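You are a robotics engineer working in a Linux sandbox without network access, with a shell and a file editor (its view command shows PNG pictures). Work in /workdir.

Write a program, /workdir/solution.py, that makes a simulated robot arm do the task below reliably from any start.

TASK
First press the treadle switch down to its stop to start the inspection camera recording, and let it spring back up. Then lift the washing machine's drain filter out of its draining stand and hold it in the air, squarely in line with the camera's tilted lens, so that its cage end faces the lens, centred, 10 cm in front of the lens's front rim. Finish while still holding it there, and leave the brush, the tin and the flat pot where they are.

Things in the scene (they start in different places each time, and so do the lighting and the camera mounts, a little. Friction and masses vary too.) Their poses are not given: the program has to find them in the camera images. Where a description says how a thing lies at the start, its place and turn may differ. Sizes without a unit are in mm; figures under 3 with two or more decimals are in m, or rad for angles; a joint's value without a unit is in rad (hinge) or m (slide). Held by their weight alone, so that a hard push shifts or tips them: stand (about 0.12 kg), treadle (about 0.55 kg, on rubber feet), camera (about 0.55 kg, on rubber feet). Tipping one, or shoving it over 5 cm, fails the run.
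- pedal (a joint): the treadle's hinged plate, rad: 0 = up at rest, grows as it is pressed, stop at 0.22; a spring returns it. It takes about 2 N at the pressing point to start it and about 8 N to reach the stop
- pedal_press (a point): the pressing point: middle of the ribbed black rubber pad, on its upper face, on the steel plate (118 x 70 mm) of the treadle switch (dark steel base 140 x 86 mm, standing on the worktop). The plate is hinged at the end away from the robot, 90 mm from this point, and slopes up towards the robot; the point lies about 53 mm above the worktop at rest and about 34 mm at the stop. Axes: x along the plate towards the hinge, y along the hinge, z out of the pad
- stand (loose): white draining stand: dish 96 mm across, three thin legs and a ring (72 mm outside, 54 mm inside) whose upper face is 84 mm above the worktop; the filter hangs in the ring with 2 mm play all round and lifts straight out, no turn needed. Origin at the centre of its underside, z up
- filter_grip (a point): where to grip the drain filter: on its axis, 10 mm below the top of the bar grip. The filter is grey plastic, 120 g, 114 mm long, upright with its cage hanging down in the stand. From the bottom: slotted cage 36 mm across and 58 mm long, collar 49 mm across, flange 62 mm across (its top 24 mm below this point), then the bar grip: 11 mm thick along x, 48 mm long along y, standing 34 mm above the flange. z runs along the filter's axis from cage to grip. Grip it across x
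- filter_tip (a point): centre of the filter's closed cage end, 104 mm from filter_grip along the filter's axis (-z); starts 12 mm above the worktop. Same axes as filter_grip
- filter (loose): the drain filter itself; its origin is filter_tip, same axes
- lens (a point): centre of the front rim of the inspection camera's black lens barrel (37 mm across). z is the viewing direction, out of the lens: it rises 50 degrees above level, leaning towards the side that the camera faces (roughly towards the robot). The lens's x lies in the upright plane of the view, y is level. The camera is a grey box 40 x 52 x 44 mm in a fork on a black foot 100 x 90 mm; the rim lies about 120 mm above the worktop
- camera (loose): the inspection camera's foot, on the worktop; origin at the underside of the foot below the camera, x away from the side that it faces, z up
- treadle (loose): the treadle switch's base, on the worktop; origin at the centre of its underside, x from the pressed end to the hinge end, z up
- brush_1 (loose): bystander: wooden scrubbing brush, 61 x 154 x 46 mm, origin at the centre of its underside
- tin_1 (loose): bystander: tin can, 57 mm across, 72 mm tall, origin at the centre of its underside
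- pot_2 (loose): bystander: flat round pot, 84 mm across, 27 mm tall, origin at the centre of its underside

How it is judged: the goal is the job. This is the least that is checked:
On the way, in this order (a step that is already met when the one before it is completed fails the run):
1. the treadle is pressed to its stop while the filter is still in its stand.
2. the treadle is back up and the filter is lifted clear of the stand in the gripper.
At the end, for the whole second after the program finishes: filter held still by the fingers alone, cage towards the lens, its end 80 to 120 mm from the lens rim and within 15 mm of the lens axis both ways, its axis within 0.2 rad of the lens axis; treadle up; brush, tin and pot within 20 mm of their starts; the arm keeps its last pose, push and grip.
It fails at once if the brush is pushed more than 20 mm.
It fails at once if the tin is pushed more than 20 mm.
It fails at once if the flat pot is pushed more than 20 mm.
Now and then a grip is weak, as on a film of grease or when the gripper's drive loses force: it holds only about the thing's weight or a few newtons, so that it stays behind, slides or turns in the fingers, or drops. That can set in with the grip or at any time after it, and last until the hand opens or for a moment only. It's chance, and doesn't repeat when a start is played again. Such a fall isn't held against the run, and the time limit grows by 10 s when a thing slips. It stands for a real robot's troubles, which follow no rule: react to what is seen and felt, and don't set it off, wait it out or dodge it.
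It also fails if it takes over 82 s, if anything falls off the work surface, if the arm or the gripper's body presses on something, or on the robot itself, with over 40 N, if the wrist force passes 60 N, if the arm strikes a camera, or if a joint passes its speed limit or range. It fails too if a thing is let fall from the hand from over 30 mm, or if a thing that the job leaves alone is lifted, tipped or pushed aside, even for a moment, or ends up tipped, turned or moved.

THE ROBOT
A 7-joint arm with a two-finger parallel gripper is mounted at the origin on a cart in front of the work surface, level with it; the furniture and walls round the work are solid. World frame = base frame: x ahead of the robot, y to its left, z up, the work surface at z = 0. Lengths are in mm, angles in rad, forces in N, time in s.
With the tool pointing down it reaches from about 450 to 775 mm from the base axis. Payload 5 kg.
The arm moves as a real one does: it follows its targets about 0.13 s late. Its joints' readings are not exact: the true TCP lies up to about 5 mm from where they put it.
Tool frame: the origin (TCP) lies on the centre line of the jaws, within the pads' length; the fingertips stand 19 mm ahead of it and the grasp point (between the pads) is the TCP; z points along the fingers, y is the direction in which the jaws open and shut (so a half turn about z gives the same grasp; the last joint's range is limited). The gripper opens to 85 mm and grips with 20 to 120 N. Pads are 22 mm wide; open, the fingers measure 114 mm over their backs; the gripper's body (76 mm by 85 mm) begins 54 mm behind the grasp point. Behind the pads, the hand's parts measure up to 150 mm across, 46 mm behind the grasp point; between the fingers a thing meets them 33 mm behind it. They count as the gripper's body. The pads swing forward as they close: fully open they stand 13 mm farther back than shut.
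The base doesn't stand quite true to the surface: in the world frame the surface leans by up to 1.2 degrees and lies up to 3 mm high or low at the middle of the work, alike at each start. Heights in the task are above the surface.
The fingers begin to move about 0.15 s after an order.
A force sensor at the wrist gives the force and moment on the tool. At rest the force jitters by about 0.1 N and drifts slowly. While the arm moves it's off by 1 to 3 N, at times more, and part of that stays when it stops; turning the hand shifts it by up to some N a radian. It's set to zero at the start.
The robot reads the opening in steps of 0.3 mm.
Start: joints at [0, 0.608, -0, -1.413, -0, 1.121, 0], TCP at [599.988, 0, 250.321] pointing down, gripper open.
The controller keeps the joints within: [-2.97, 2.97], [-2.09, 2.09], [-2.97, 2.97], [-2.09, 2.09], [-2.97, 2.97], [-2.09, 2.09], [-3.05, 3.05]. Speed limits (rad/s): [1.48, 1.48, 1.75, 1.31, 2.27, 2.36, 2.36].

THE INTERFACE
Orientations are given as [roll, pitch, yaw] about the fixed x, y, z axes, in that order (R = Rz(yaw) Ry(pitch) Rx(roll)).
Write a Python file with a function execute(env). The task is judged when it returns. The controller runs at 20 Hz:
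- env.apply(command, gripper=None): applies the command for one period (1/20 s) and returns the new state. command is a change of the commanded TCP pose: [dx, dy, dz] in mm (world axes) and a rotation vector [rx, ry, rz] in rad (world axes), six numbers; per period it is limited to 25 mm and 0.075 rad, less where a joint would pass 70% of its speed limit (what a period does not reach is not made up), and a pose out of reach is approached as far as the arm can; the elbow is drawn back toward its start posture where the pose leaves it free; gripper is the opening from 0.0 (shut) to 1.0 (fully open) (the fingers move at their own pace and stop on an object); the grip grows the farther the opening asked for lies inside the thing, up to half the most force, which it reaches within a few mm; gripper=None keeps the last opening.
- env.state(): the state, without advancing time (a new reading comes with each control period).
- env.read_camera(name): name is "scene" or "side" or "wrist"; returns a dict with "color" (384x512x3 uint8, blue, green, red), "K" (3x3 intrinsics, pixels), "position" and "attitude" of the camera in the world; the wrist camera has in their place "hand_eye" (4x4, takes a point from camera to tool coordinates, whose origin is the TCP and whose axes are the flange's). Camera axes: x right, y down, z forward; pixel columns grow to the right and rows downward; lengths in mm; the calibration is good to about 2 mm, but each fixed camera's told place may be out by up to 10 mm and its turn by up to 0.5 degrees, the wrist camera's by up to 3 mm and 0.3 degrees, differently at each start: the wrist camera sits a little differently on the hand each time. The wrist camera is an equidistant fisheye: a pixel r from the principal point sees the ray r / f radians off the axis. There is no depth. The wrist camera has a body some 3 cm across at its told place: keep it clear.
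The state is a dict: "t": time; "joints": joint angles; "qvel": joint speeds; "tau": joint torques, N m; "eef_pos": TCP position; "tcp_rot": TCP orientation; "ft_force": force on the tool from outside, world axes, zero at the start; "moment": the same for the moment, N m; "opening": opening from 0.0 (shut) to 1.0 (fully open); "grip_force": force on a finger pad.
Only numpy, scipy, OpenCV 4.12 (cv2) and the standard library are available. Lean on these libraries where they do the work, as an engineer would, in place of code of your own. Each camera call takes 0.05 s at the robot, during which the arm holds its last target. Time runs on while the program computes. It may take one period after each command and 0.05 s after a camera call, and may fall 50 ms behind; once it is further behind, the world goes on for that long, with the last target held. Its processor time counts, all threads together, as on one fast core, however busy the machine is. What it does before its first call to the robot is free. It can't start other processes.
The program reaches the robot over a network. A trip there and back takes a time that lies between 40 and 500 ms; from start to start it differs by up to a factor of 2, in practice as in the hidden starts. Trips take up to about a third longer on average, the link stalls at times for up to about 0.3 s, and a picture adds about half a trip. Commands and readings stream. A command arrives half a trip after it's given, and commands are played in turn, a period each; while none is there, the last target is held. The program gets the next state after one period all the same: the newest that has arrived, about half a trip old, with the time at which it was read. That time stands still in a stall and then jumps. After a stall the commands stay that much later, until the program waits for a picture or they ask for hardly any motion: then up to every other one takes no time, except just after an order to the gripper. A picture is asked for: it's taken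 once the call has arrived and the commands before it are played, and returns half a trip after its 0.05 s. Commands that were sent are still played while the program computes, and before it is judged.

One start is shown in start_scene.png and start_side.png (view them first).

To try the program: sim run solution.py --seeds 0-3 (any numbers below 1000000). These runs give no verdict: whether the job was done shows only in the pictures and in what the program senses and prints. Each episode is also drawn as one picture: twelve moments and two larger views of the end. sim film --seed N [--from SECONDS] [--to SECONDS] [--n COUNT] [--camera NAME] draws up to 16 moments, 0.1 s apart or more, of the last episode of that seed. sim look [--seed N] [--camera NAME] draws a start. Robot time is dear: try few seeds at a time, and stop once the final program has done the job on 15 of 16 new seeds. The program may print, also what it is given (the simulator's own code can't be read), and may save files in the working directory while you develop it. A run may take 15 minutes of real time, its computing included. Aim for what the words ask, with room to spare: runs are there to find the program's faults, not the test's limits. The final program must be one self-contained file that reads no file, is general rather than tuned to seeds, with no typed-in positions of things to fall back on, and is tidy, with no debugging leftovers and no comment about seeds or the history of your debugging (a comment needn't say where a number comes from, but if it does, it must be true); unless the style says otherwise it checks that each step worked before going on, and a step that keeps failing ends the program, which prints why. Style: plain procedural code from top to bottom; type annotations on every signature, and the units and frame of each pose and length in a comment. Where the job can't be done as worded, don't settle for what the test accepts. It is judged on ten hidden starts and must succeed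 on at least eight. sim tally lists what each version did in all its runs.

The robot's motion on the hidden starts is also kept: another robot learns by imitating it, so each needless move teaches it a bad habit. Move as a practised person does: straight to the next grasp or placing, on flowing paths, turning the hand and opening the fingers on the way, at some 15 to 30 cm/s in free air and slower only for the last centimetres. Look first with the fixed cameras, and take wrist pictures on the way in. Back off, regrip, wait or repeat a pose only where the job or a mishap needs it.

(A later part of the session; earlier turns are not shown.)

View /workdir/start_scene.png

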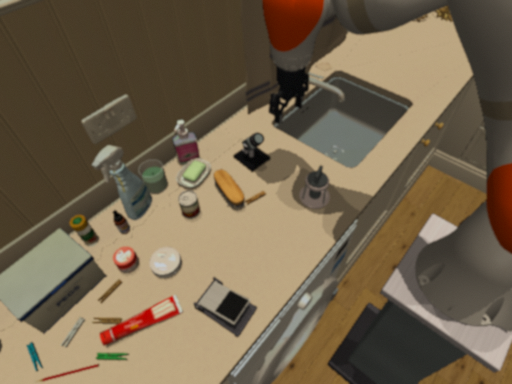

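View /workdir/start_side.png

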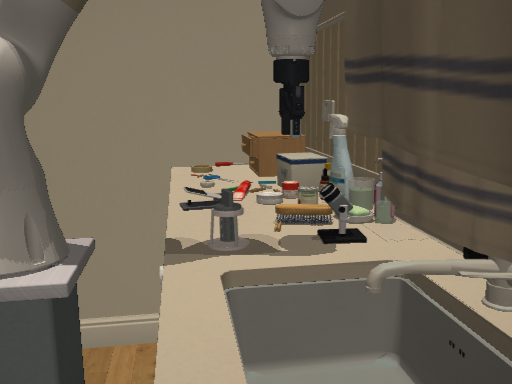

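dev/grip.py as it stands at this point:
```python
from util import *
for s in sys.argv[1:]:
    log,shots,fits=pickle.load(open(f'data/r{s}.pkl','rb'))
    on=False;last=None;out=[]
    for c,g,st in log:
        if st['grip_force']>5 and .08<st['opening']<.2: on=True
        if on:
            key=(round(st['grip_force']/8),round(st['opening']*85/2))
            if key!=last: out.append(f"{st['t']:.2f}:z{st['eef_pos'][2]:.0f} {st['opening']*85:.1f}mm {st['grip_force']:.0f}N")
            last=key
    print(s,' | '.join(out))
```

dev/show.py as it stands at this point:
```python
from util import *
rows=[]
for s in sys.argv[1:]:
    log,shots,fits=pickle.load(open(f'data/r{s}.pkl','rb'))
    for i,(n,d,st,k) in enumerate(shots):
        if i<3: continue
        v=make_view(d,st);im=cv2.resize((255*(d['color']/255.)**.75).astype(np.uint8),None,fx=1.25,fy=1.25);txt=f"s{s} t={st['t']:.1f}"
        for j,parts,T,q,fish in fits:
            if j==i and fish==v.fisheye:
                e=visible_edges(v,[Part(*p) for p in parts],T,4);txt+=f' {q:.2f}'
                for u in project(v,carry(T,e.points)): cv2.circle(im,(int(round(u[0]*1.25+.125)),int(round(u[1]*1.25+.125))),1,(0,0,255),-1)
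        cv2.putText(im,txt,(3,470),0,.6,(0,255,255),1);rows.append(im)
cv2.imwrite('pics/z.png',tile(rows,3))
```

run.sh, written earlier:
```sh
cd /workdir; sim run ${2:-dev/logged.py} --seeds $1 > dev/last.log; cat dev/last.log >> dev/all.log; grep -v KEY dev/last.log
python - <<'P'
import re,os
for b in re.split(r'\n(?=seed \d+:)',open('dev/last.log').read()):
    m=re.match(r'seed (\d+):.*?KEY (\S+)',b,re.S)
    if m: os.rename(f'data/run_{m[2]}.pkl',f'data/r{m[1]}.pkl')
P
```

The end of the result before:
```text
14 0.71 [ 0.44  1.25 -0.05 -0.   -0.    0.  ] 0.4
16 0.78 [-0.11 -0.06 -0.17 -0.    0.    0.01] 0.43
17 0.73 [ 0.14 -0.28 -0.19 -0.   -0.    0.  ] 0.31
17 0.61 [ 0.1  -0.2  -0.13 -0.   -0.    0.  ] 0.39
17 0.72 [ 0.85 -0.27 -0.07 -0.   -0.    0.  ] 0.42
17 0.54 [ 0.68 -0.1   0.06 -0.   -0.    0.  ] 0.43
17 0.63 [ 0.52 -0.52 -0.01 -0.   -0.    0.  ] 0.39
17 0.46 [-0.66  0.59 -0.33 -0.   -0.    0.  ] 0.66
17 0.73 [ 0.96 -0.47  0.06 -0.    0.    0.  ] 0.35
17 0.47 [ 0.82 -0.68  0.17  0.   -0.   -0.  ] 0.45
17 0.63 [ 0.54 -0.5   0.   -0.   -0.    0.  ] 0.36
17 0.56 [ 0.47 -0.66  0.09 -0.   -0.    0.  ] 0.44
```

```bash
cd /workdir; echo '{"after":1.5,"opening":10.7,"length":99}' > dev/fault.json;  bash dev/run.sh 19-20; python dev/grip.py 19 20 | cut -c1-500;  python dev/show.py 19 20; echo '{"after":1.3,"opening":16,"length":0.2}' > dev/fault.json;  bash dev/run.sh 17-18
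```

View /workdir/pics/z.png

```text
seed 19: ran (22.91 s, 0.98 s of it while the program computed)
  peaks (forces smoothed over 0.04 s; joint_speed as a share of its limit): {'wrist_N': 24.32, 'joint_speed': 0.55}
  printed:
    7.5 s: treadle pressed to its stop and back up
    11.7 s: the grip gave way
    12.5 s: the filter does not stay put in the fingers
    21.4 s: filter held 102.2 mm from the lens, 3.1 mm and 0.013 rad off its axis
seed 20: ran (22.95 s, 0.94 s of it while the program computed)
  peaks (forces smoothed over 0.04 s; joint_speed as a share of its limit): {'wrist_N': 22.66, 'joint_speed': 0.53}
  printed:
    7.9 s: treadle pressed to its stop and back up
    12.4 s: the grip gave way
    13.0 s: the filter does not stay put in the fingers
    21.4 s: filter held 101.6 mm from the lens, 2.5 mm and 0.012 rad off its axis
seed 19 drawn, picture: /workdir/pics/film_49_19.png
seed 20 drawn, picture: /workdir/pics/film_49_20.png
2 run
19 9.72:z122 10.1mm 60N | 11.61:z261 10.6mm 26N | 11.66:z263 10.6mm 12N | 16.59:z135 14.2mm 0N | 16.64:z135 21.6mm 0N | 16.72:z135 32.8mm 0N | 16.76:z135 37.5mm 0N | 18.35:z122 35.5mm 0N | 18.40:z122 28.4mm 0N | 18.46:z122 19.8mm 0N | 18.50:z122 13.6mm 1N | 18.52:z122 11.2mm 0N | 18.60:z122 10.1mm 60N
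20 10.31:z120 10.1mm 60N | 12.21:z260 10.6mm 14N | 12.26:z262 10.6mm 12N | 16.88:z133 15.4mm 0N | 16.94:z133 25.1mm 0N | 16.99:z133 32.8mm 0N | 17.05:z133 37.8mm 0N | 18.41:z120 31.0mm 0N | 18.46:z120 23.6mm 0N | 18.52:z120 13.6mm 0N | 18.54:z120 11.2mm 2N | 18.59:z120 10.1mm 60N
seed 17: ran (23.27 s, 0.76 s of it while the program computed)
  peaks (forces smoothed over 0.04 s; joint_speed as a share of its limit): {'wrist_N': 21.36, 'joint_speed': 0.55}
  printed:
    7.3 s: treadle pressed to its stop and back up
    11.4 s: the grip gave way
    21.8 s: filter held 99.7 mm from the lens, 0.3 mm and 0.003 rad off its axis
seed 18: ran (27.79 s, 0.81 s of it while the program computed)
  peaks (forces smoothed over 0.04 s; joint_speed as a share of its limit): {'wrist_N': 20.33, 'joint_speed': 0.47}
  printed:
    7.9 s: treadle pressed to its stop and back up
    12.3 s: the grip gave way
    26.3 s: filter held 98.9 mm from the lens, 0.5 mm and 0.003 rad off its axis
seed 17 drawn, picture: /workdir/pics/film_51_17.png
seed 18 drawn, picture: /workdir/pics/film_51_18.png
2 run
```

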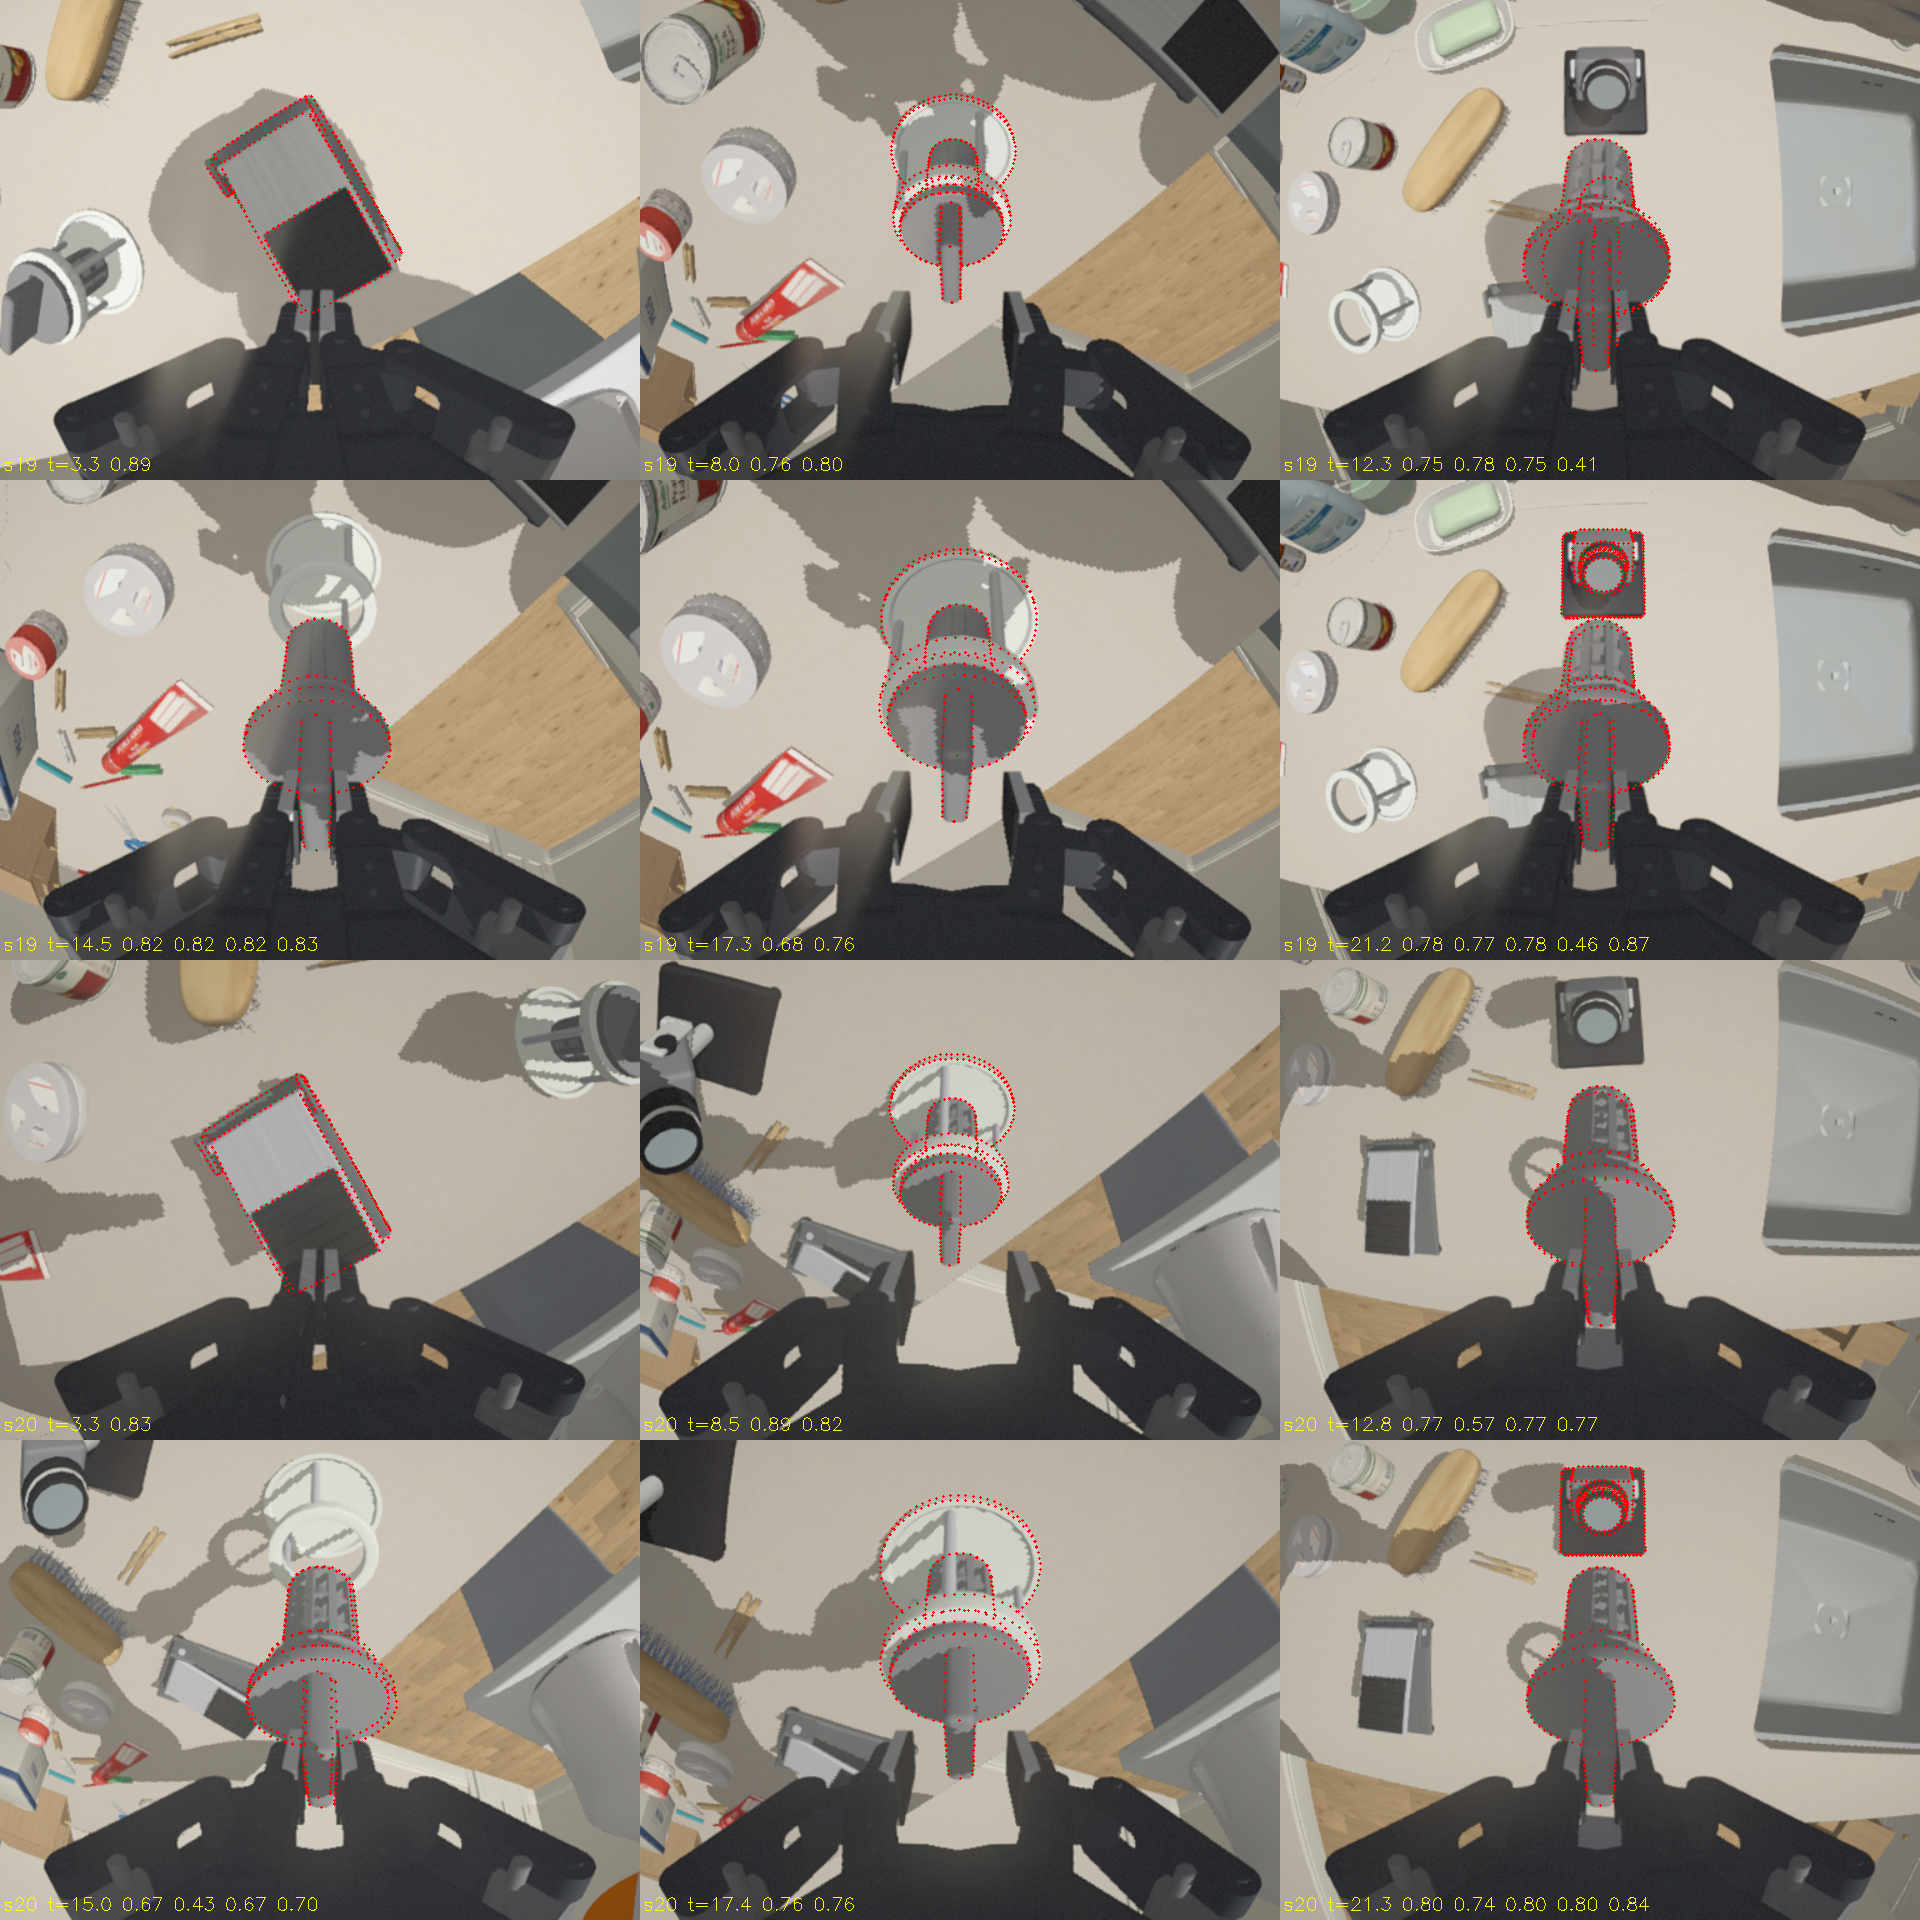

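```bash
cd /workdir; echo '{"after":1.5,"opening":10.95,"length":99}' > dev/fault.json;  bash dev/run.sh 21-22; python dev/grip.py 21 22 | cut -c1-400;  python dev/show.py 21 22
```

View /workdir/pics/z.png

View /workdir/pics/film_51_17.png

```text
seed 21: ran (39.37 s, 1.36 s of it while the program computed)
  peaks (forces smoothed over 0.04 s; joint_speed as a share of its limit): {'wrist_N': 18.13, 'joint_speed': 0.68}
  printed:
    8.2 s: treadle pressed to its stop and back up
    12.8 s: the grip gave way
    13.6 s: the filter does not stay put in the fingers
    19.5 s: the filter is not where it was expected
    37.9 s: filter held 99.2 mm from the lens, 0.4 mm and 0.002 rad off its axis
seed 22: stopped at 31.72 s: the force at the wrist passed 60 N (31.72 s, 1.37 s of it while the program computed)
  peaks (forces smoothed over 0.04 s; joint_speed as a share of its limit): {'wrist_N': 62.71, 'joint_speed': 0.54}
  printed:
    8.2 s: treadle pressed to its stop and back up
    12.7 s: the grip gave way
    13.2 s: the filter does not stay put in the fingers
    18.1 s: the filter is not where it was expected
seed 21 drawn, picture: /workdir/pics/film_53_21.png
seed 22 drawn, picture: /workdir/pics/film_53_22.png
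2 run
21 10.57:z120 10.1mm 60N | 12.63:z248 10.6mm 18N | 12.67:z249 10.9mm 1N | 17.65:z152 14.5mm 0N | 17.68:z152 18.0mm 0N | 17.70:z152 21.9mm 0N | 17.79:z152 35.5mm 0N | 17.81:z152 37.2mm 0N | 20.96:z174 47.6mm 0N | 20.99:z174 52.3mm 0N | 21.04:z175 59.7mm 0N | 21.11:z176 69.2mm 0N | 21.15:z177 74.8mm 0N | 21.22:z178 83.4mm 0N | 21.31:z181 85.1mm 0N | 29.13:z230 84.5mm 0N | 29.18:z230 78.3mm 0N | 29.2
Traceback (most recent call last):
  File "/workdir/dev/grip.py", line 3, in <module>
    log,shots,fits=pickle.load(open(f'data/r{s}.pkl','rb'))
                               ~~~~^^^^^^^^^^^^^^^^^^^^^^^
FileNotFoundError: [Errno 2] No such file or directory: 'data/r22.pkl'
Traceback (most recent call last):
  File "/workdir/dev/show.py", line 4, in <module>
    log,shots,fits=pickle.load(open(f'data/r{s}.pkl','rb'))
                               ~~~~^^^^^^^^^^^^^^^^^^^^^^^
FileNotFoundError: [Errno 2] No such file or directory: 'data/r22.pkl'
```

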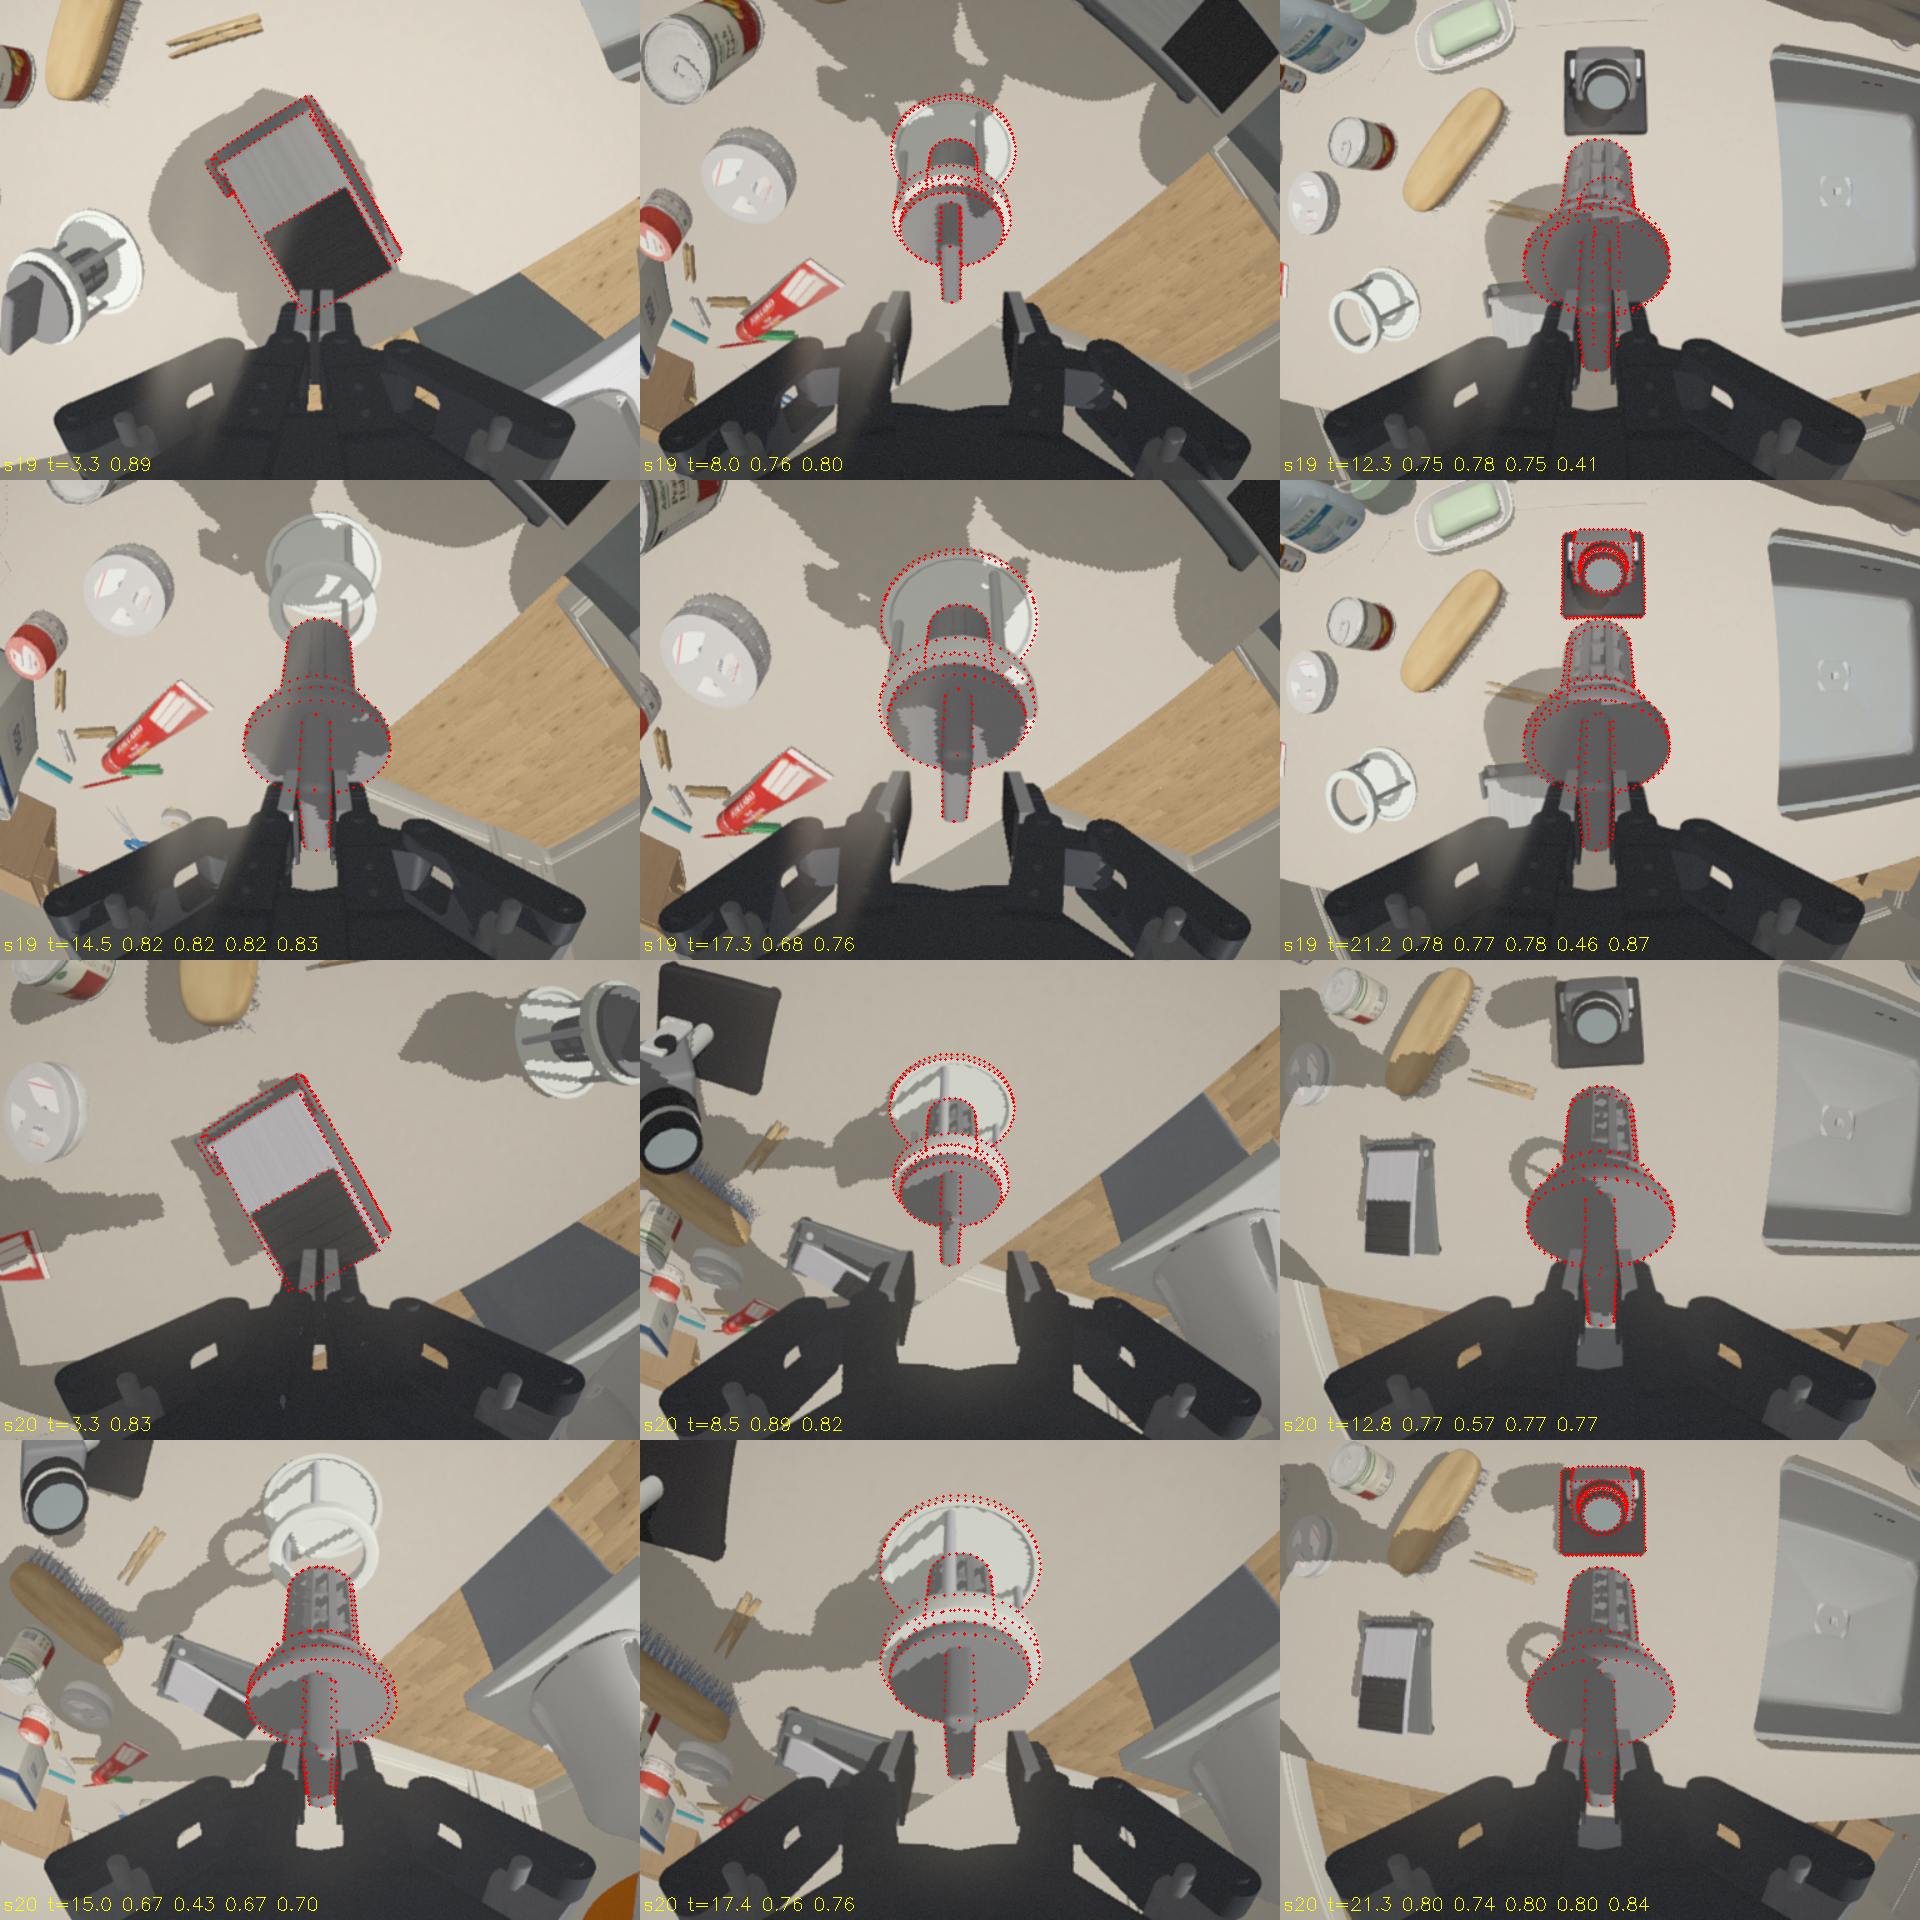

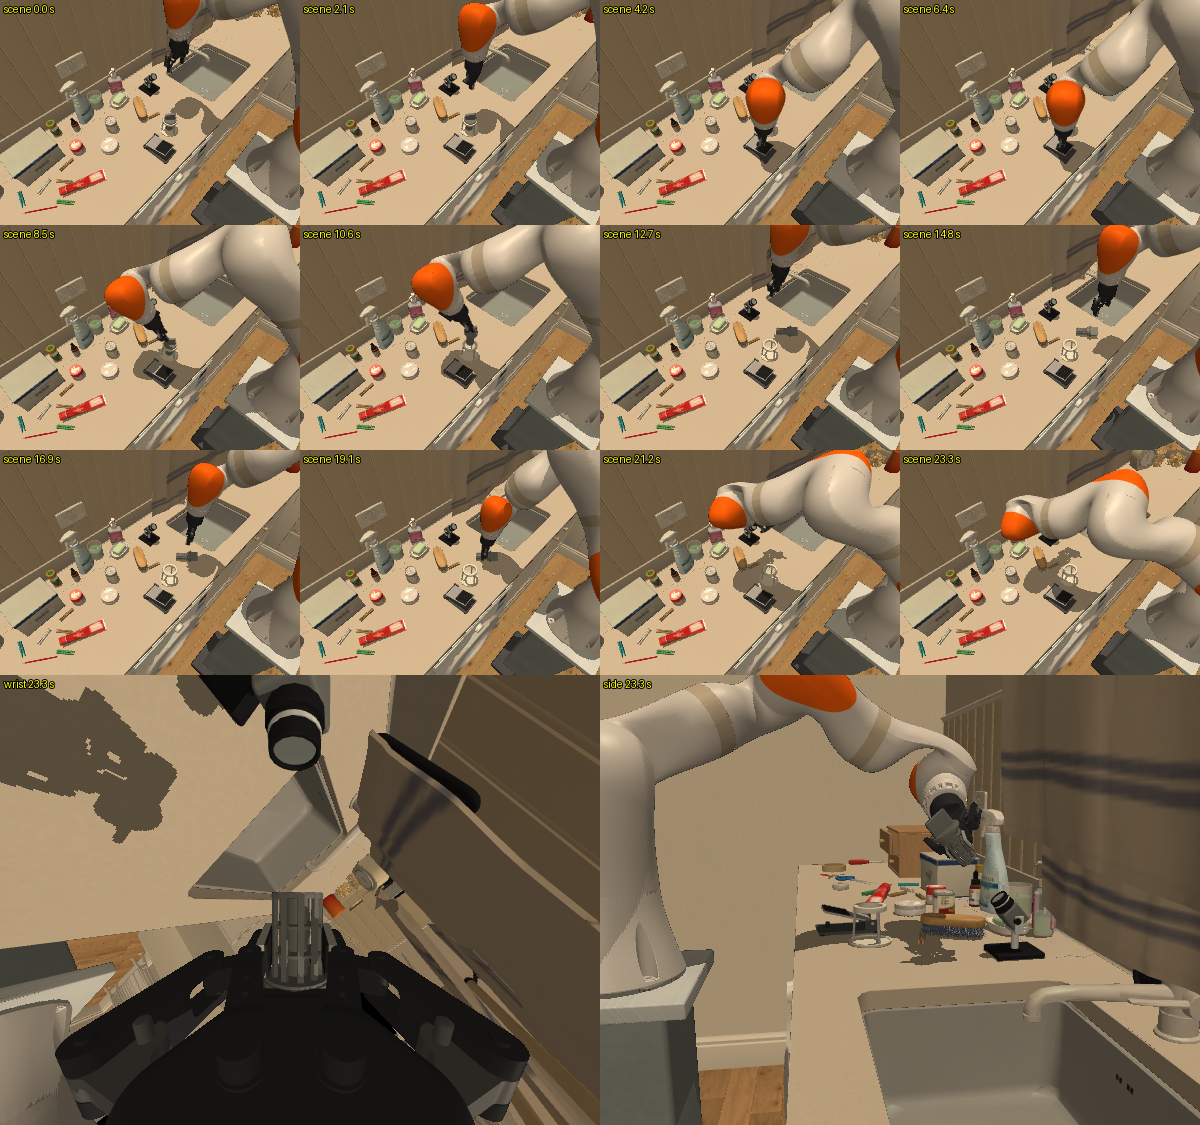

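```bash
cd /workdir; python dev/show.py 21; sim film --seed 22 --from 24 --to 31.7 --n 12 --camera wrist
```

View /workdir/pics/film_53_22.png

View /workdir/pics/z.png

```text
picture: /workdir/pics/part_1_22.png
```

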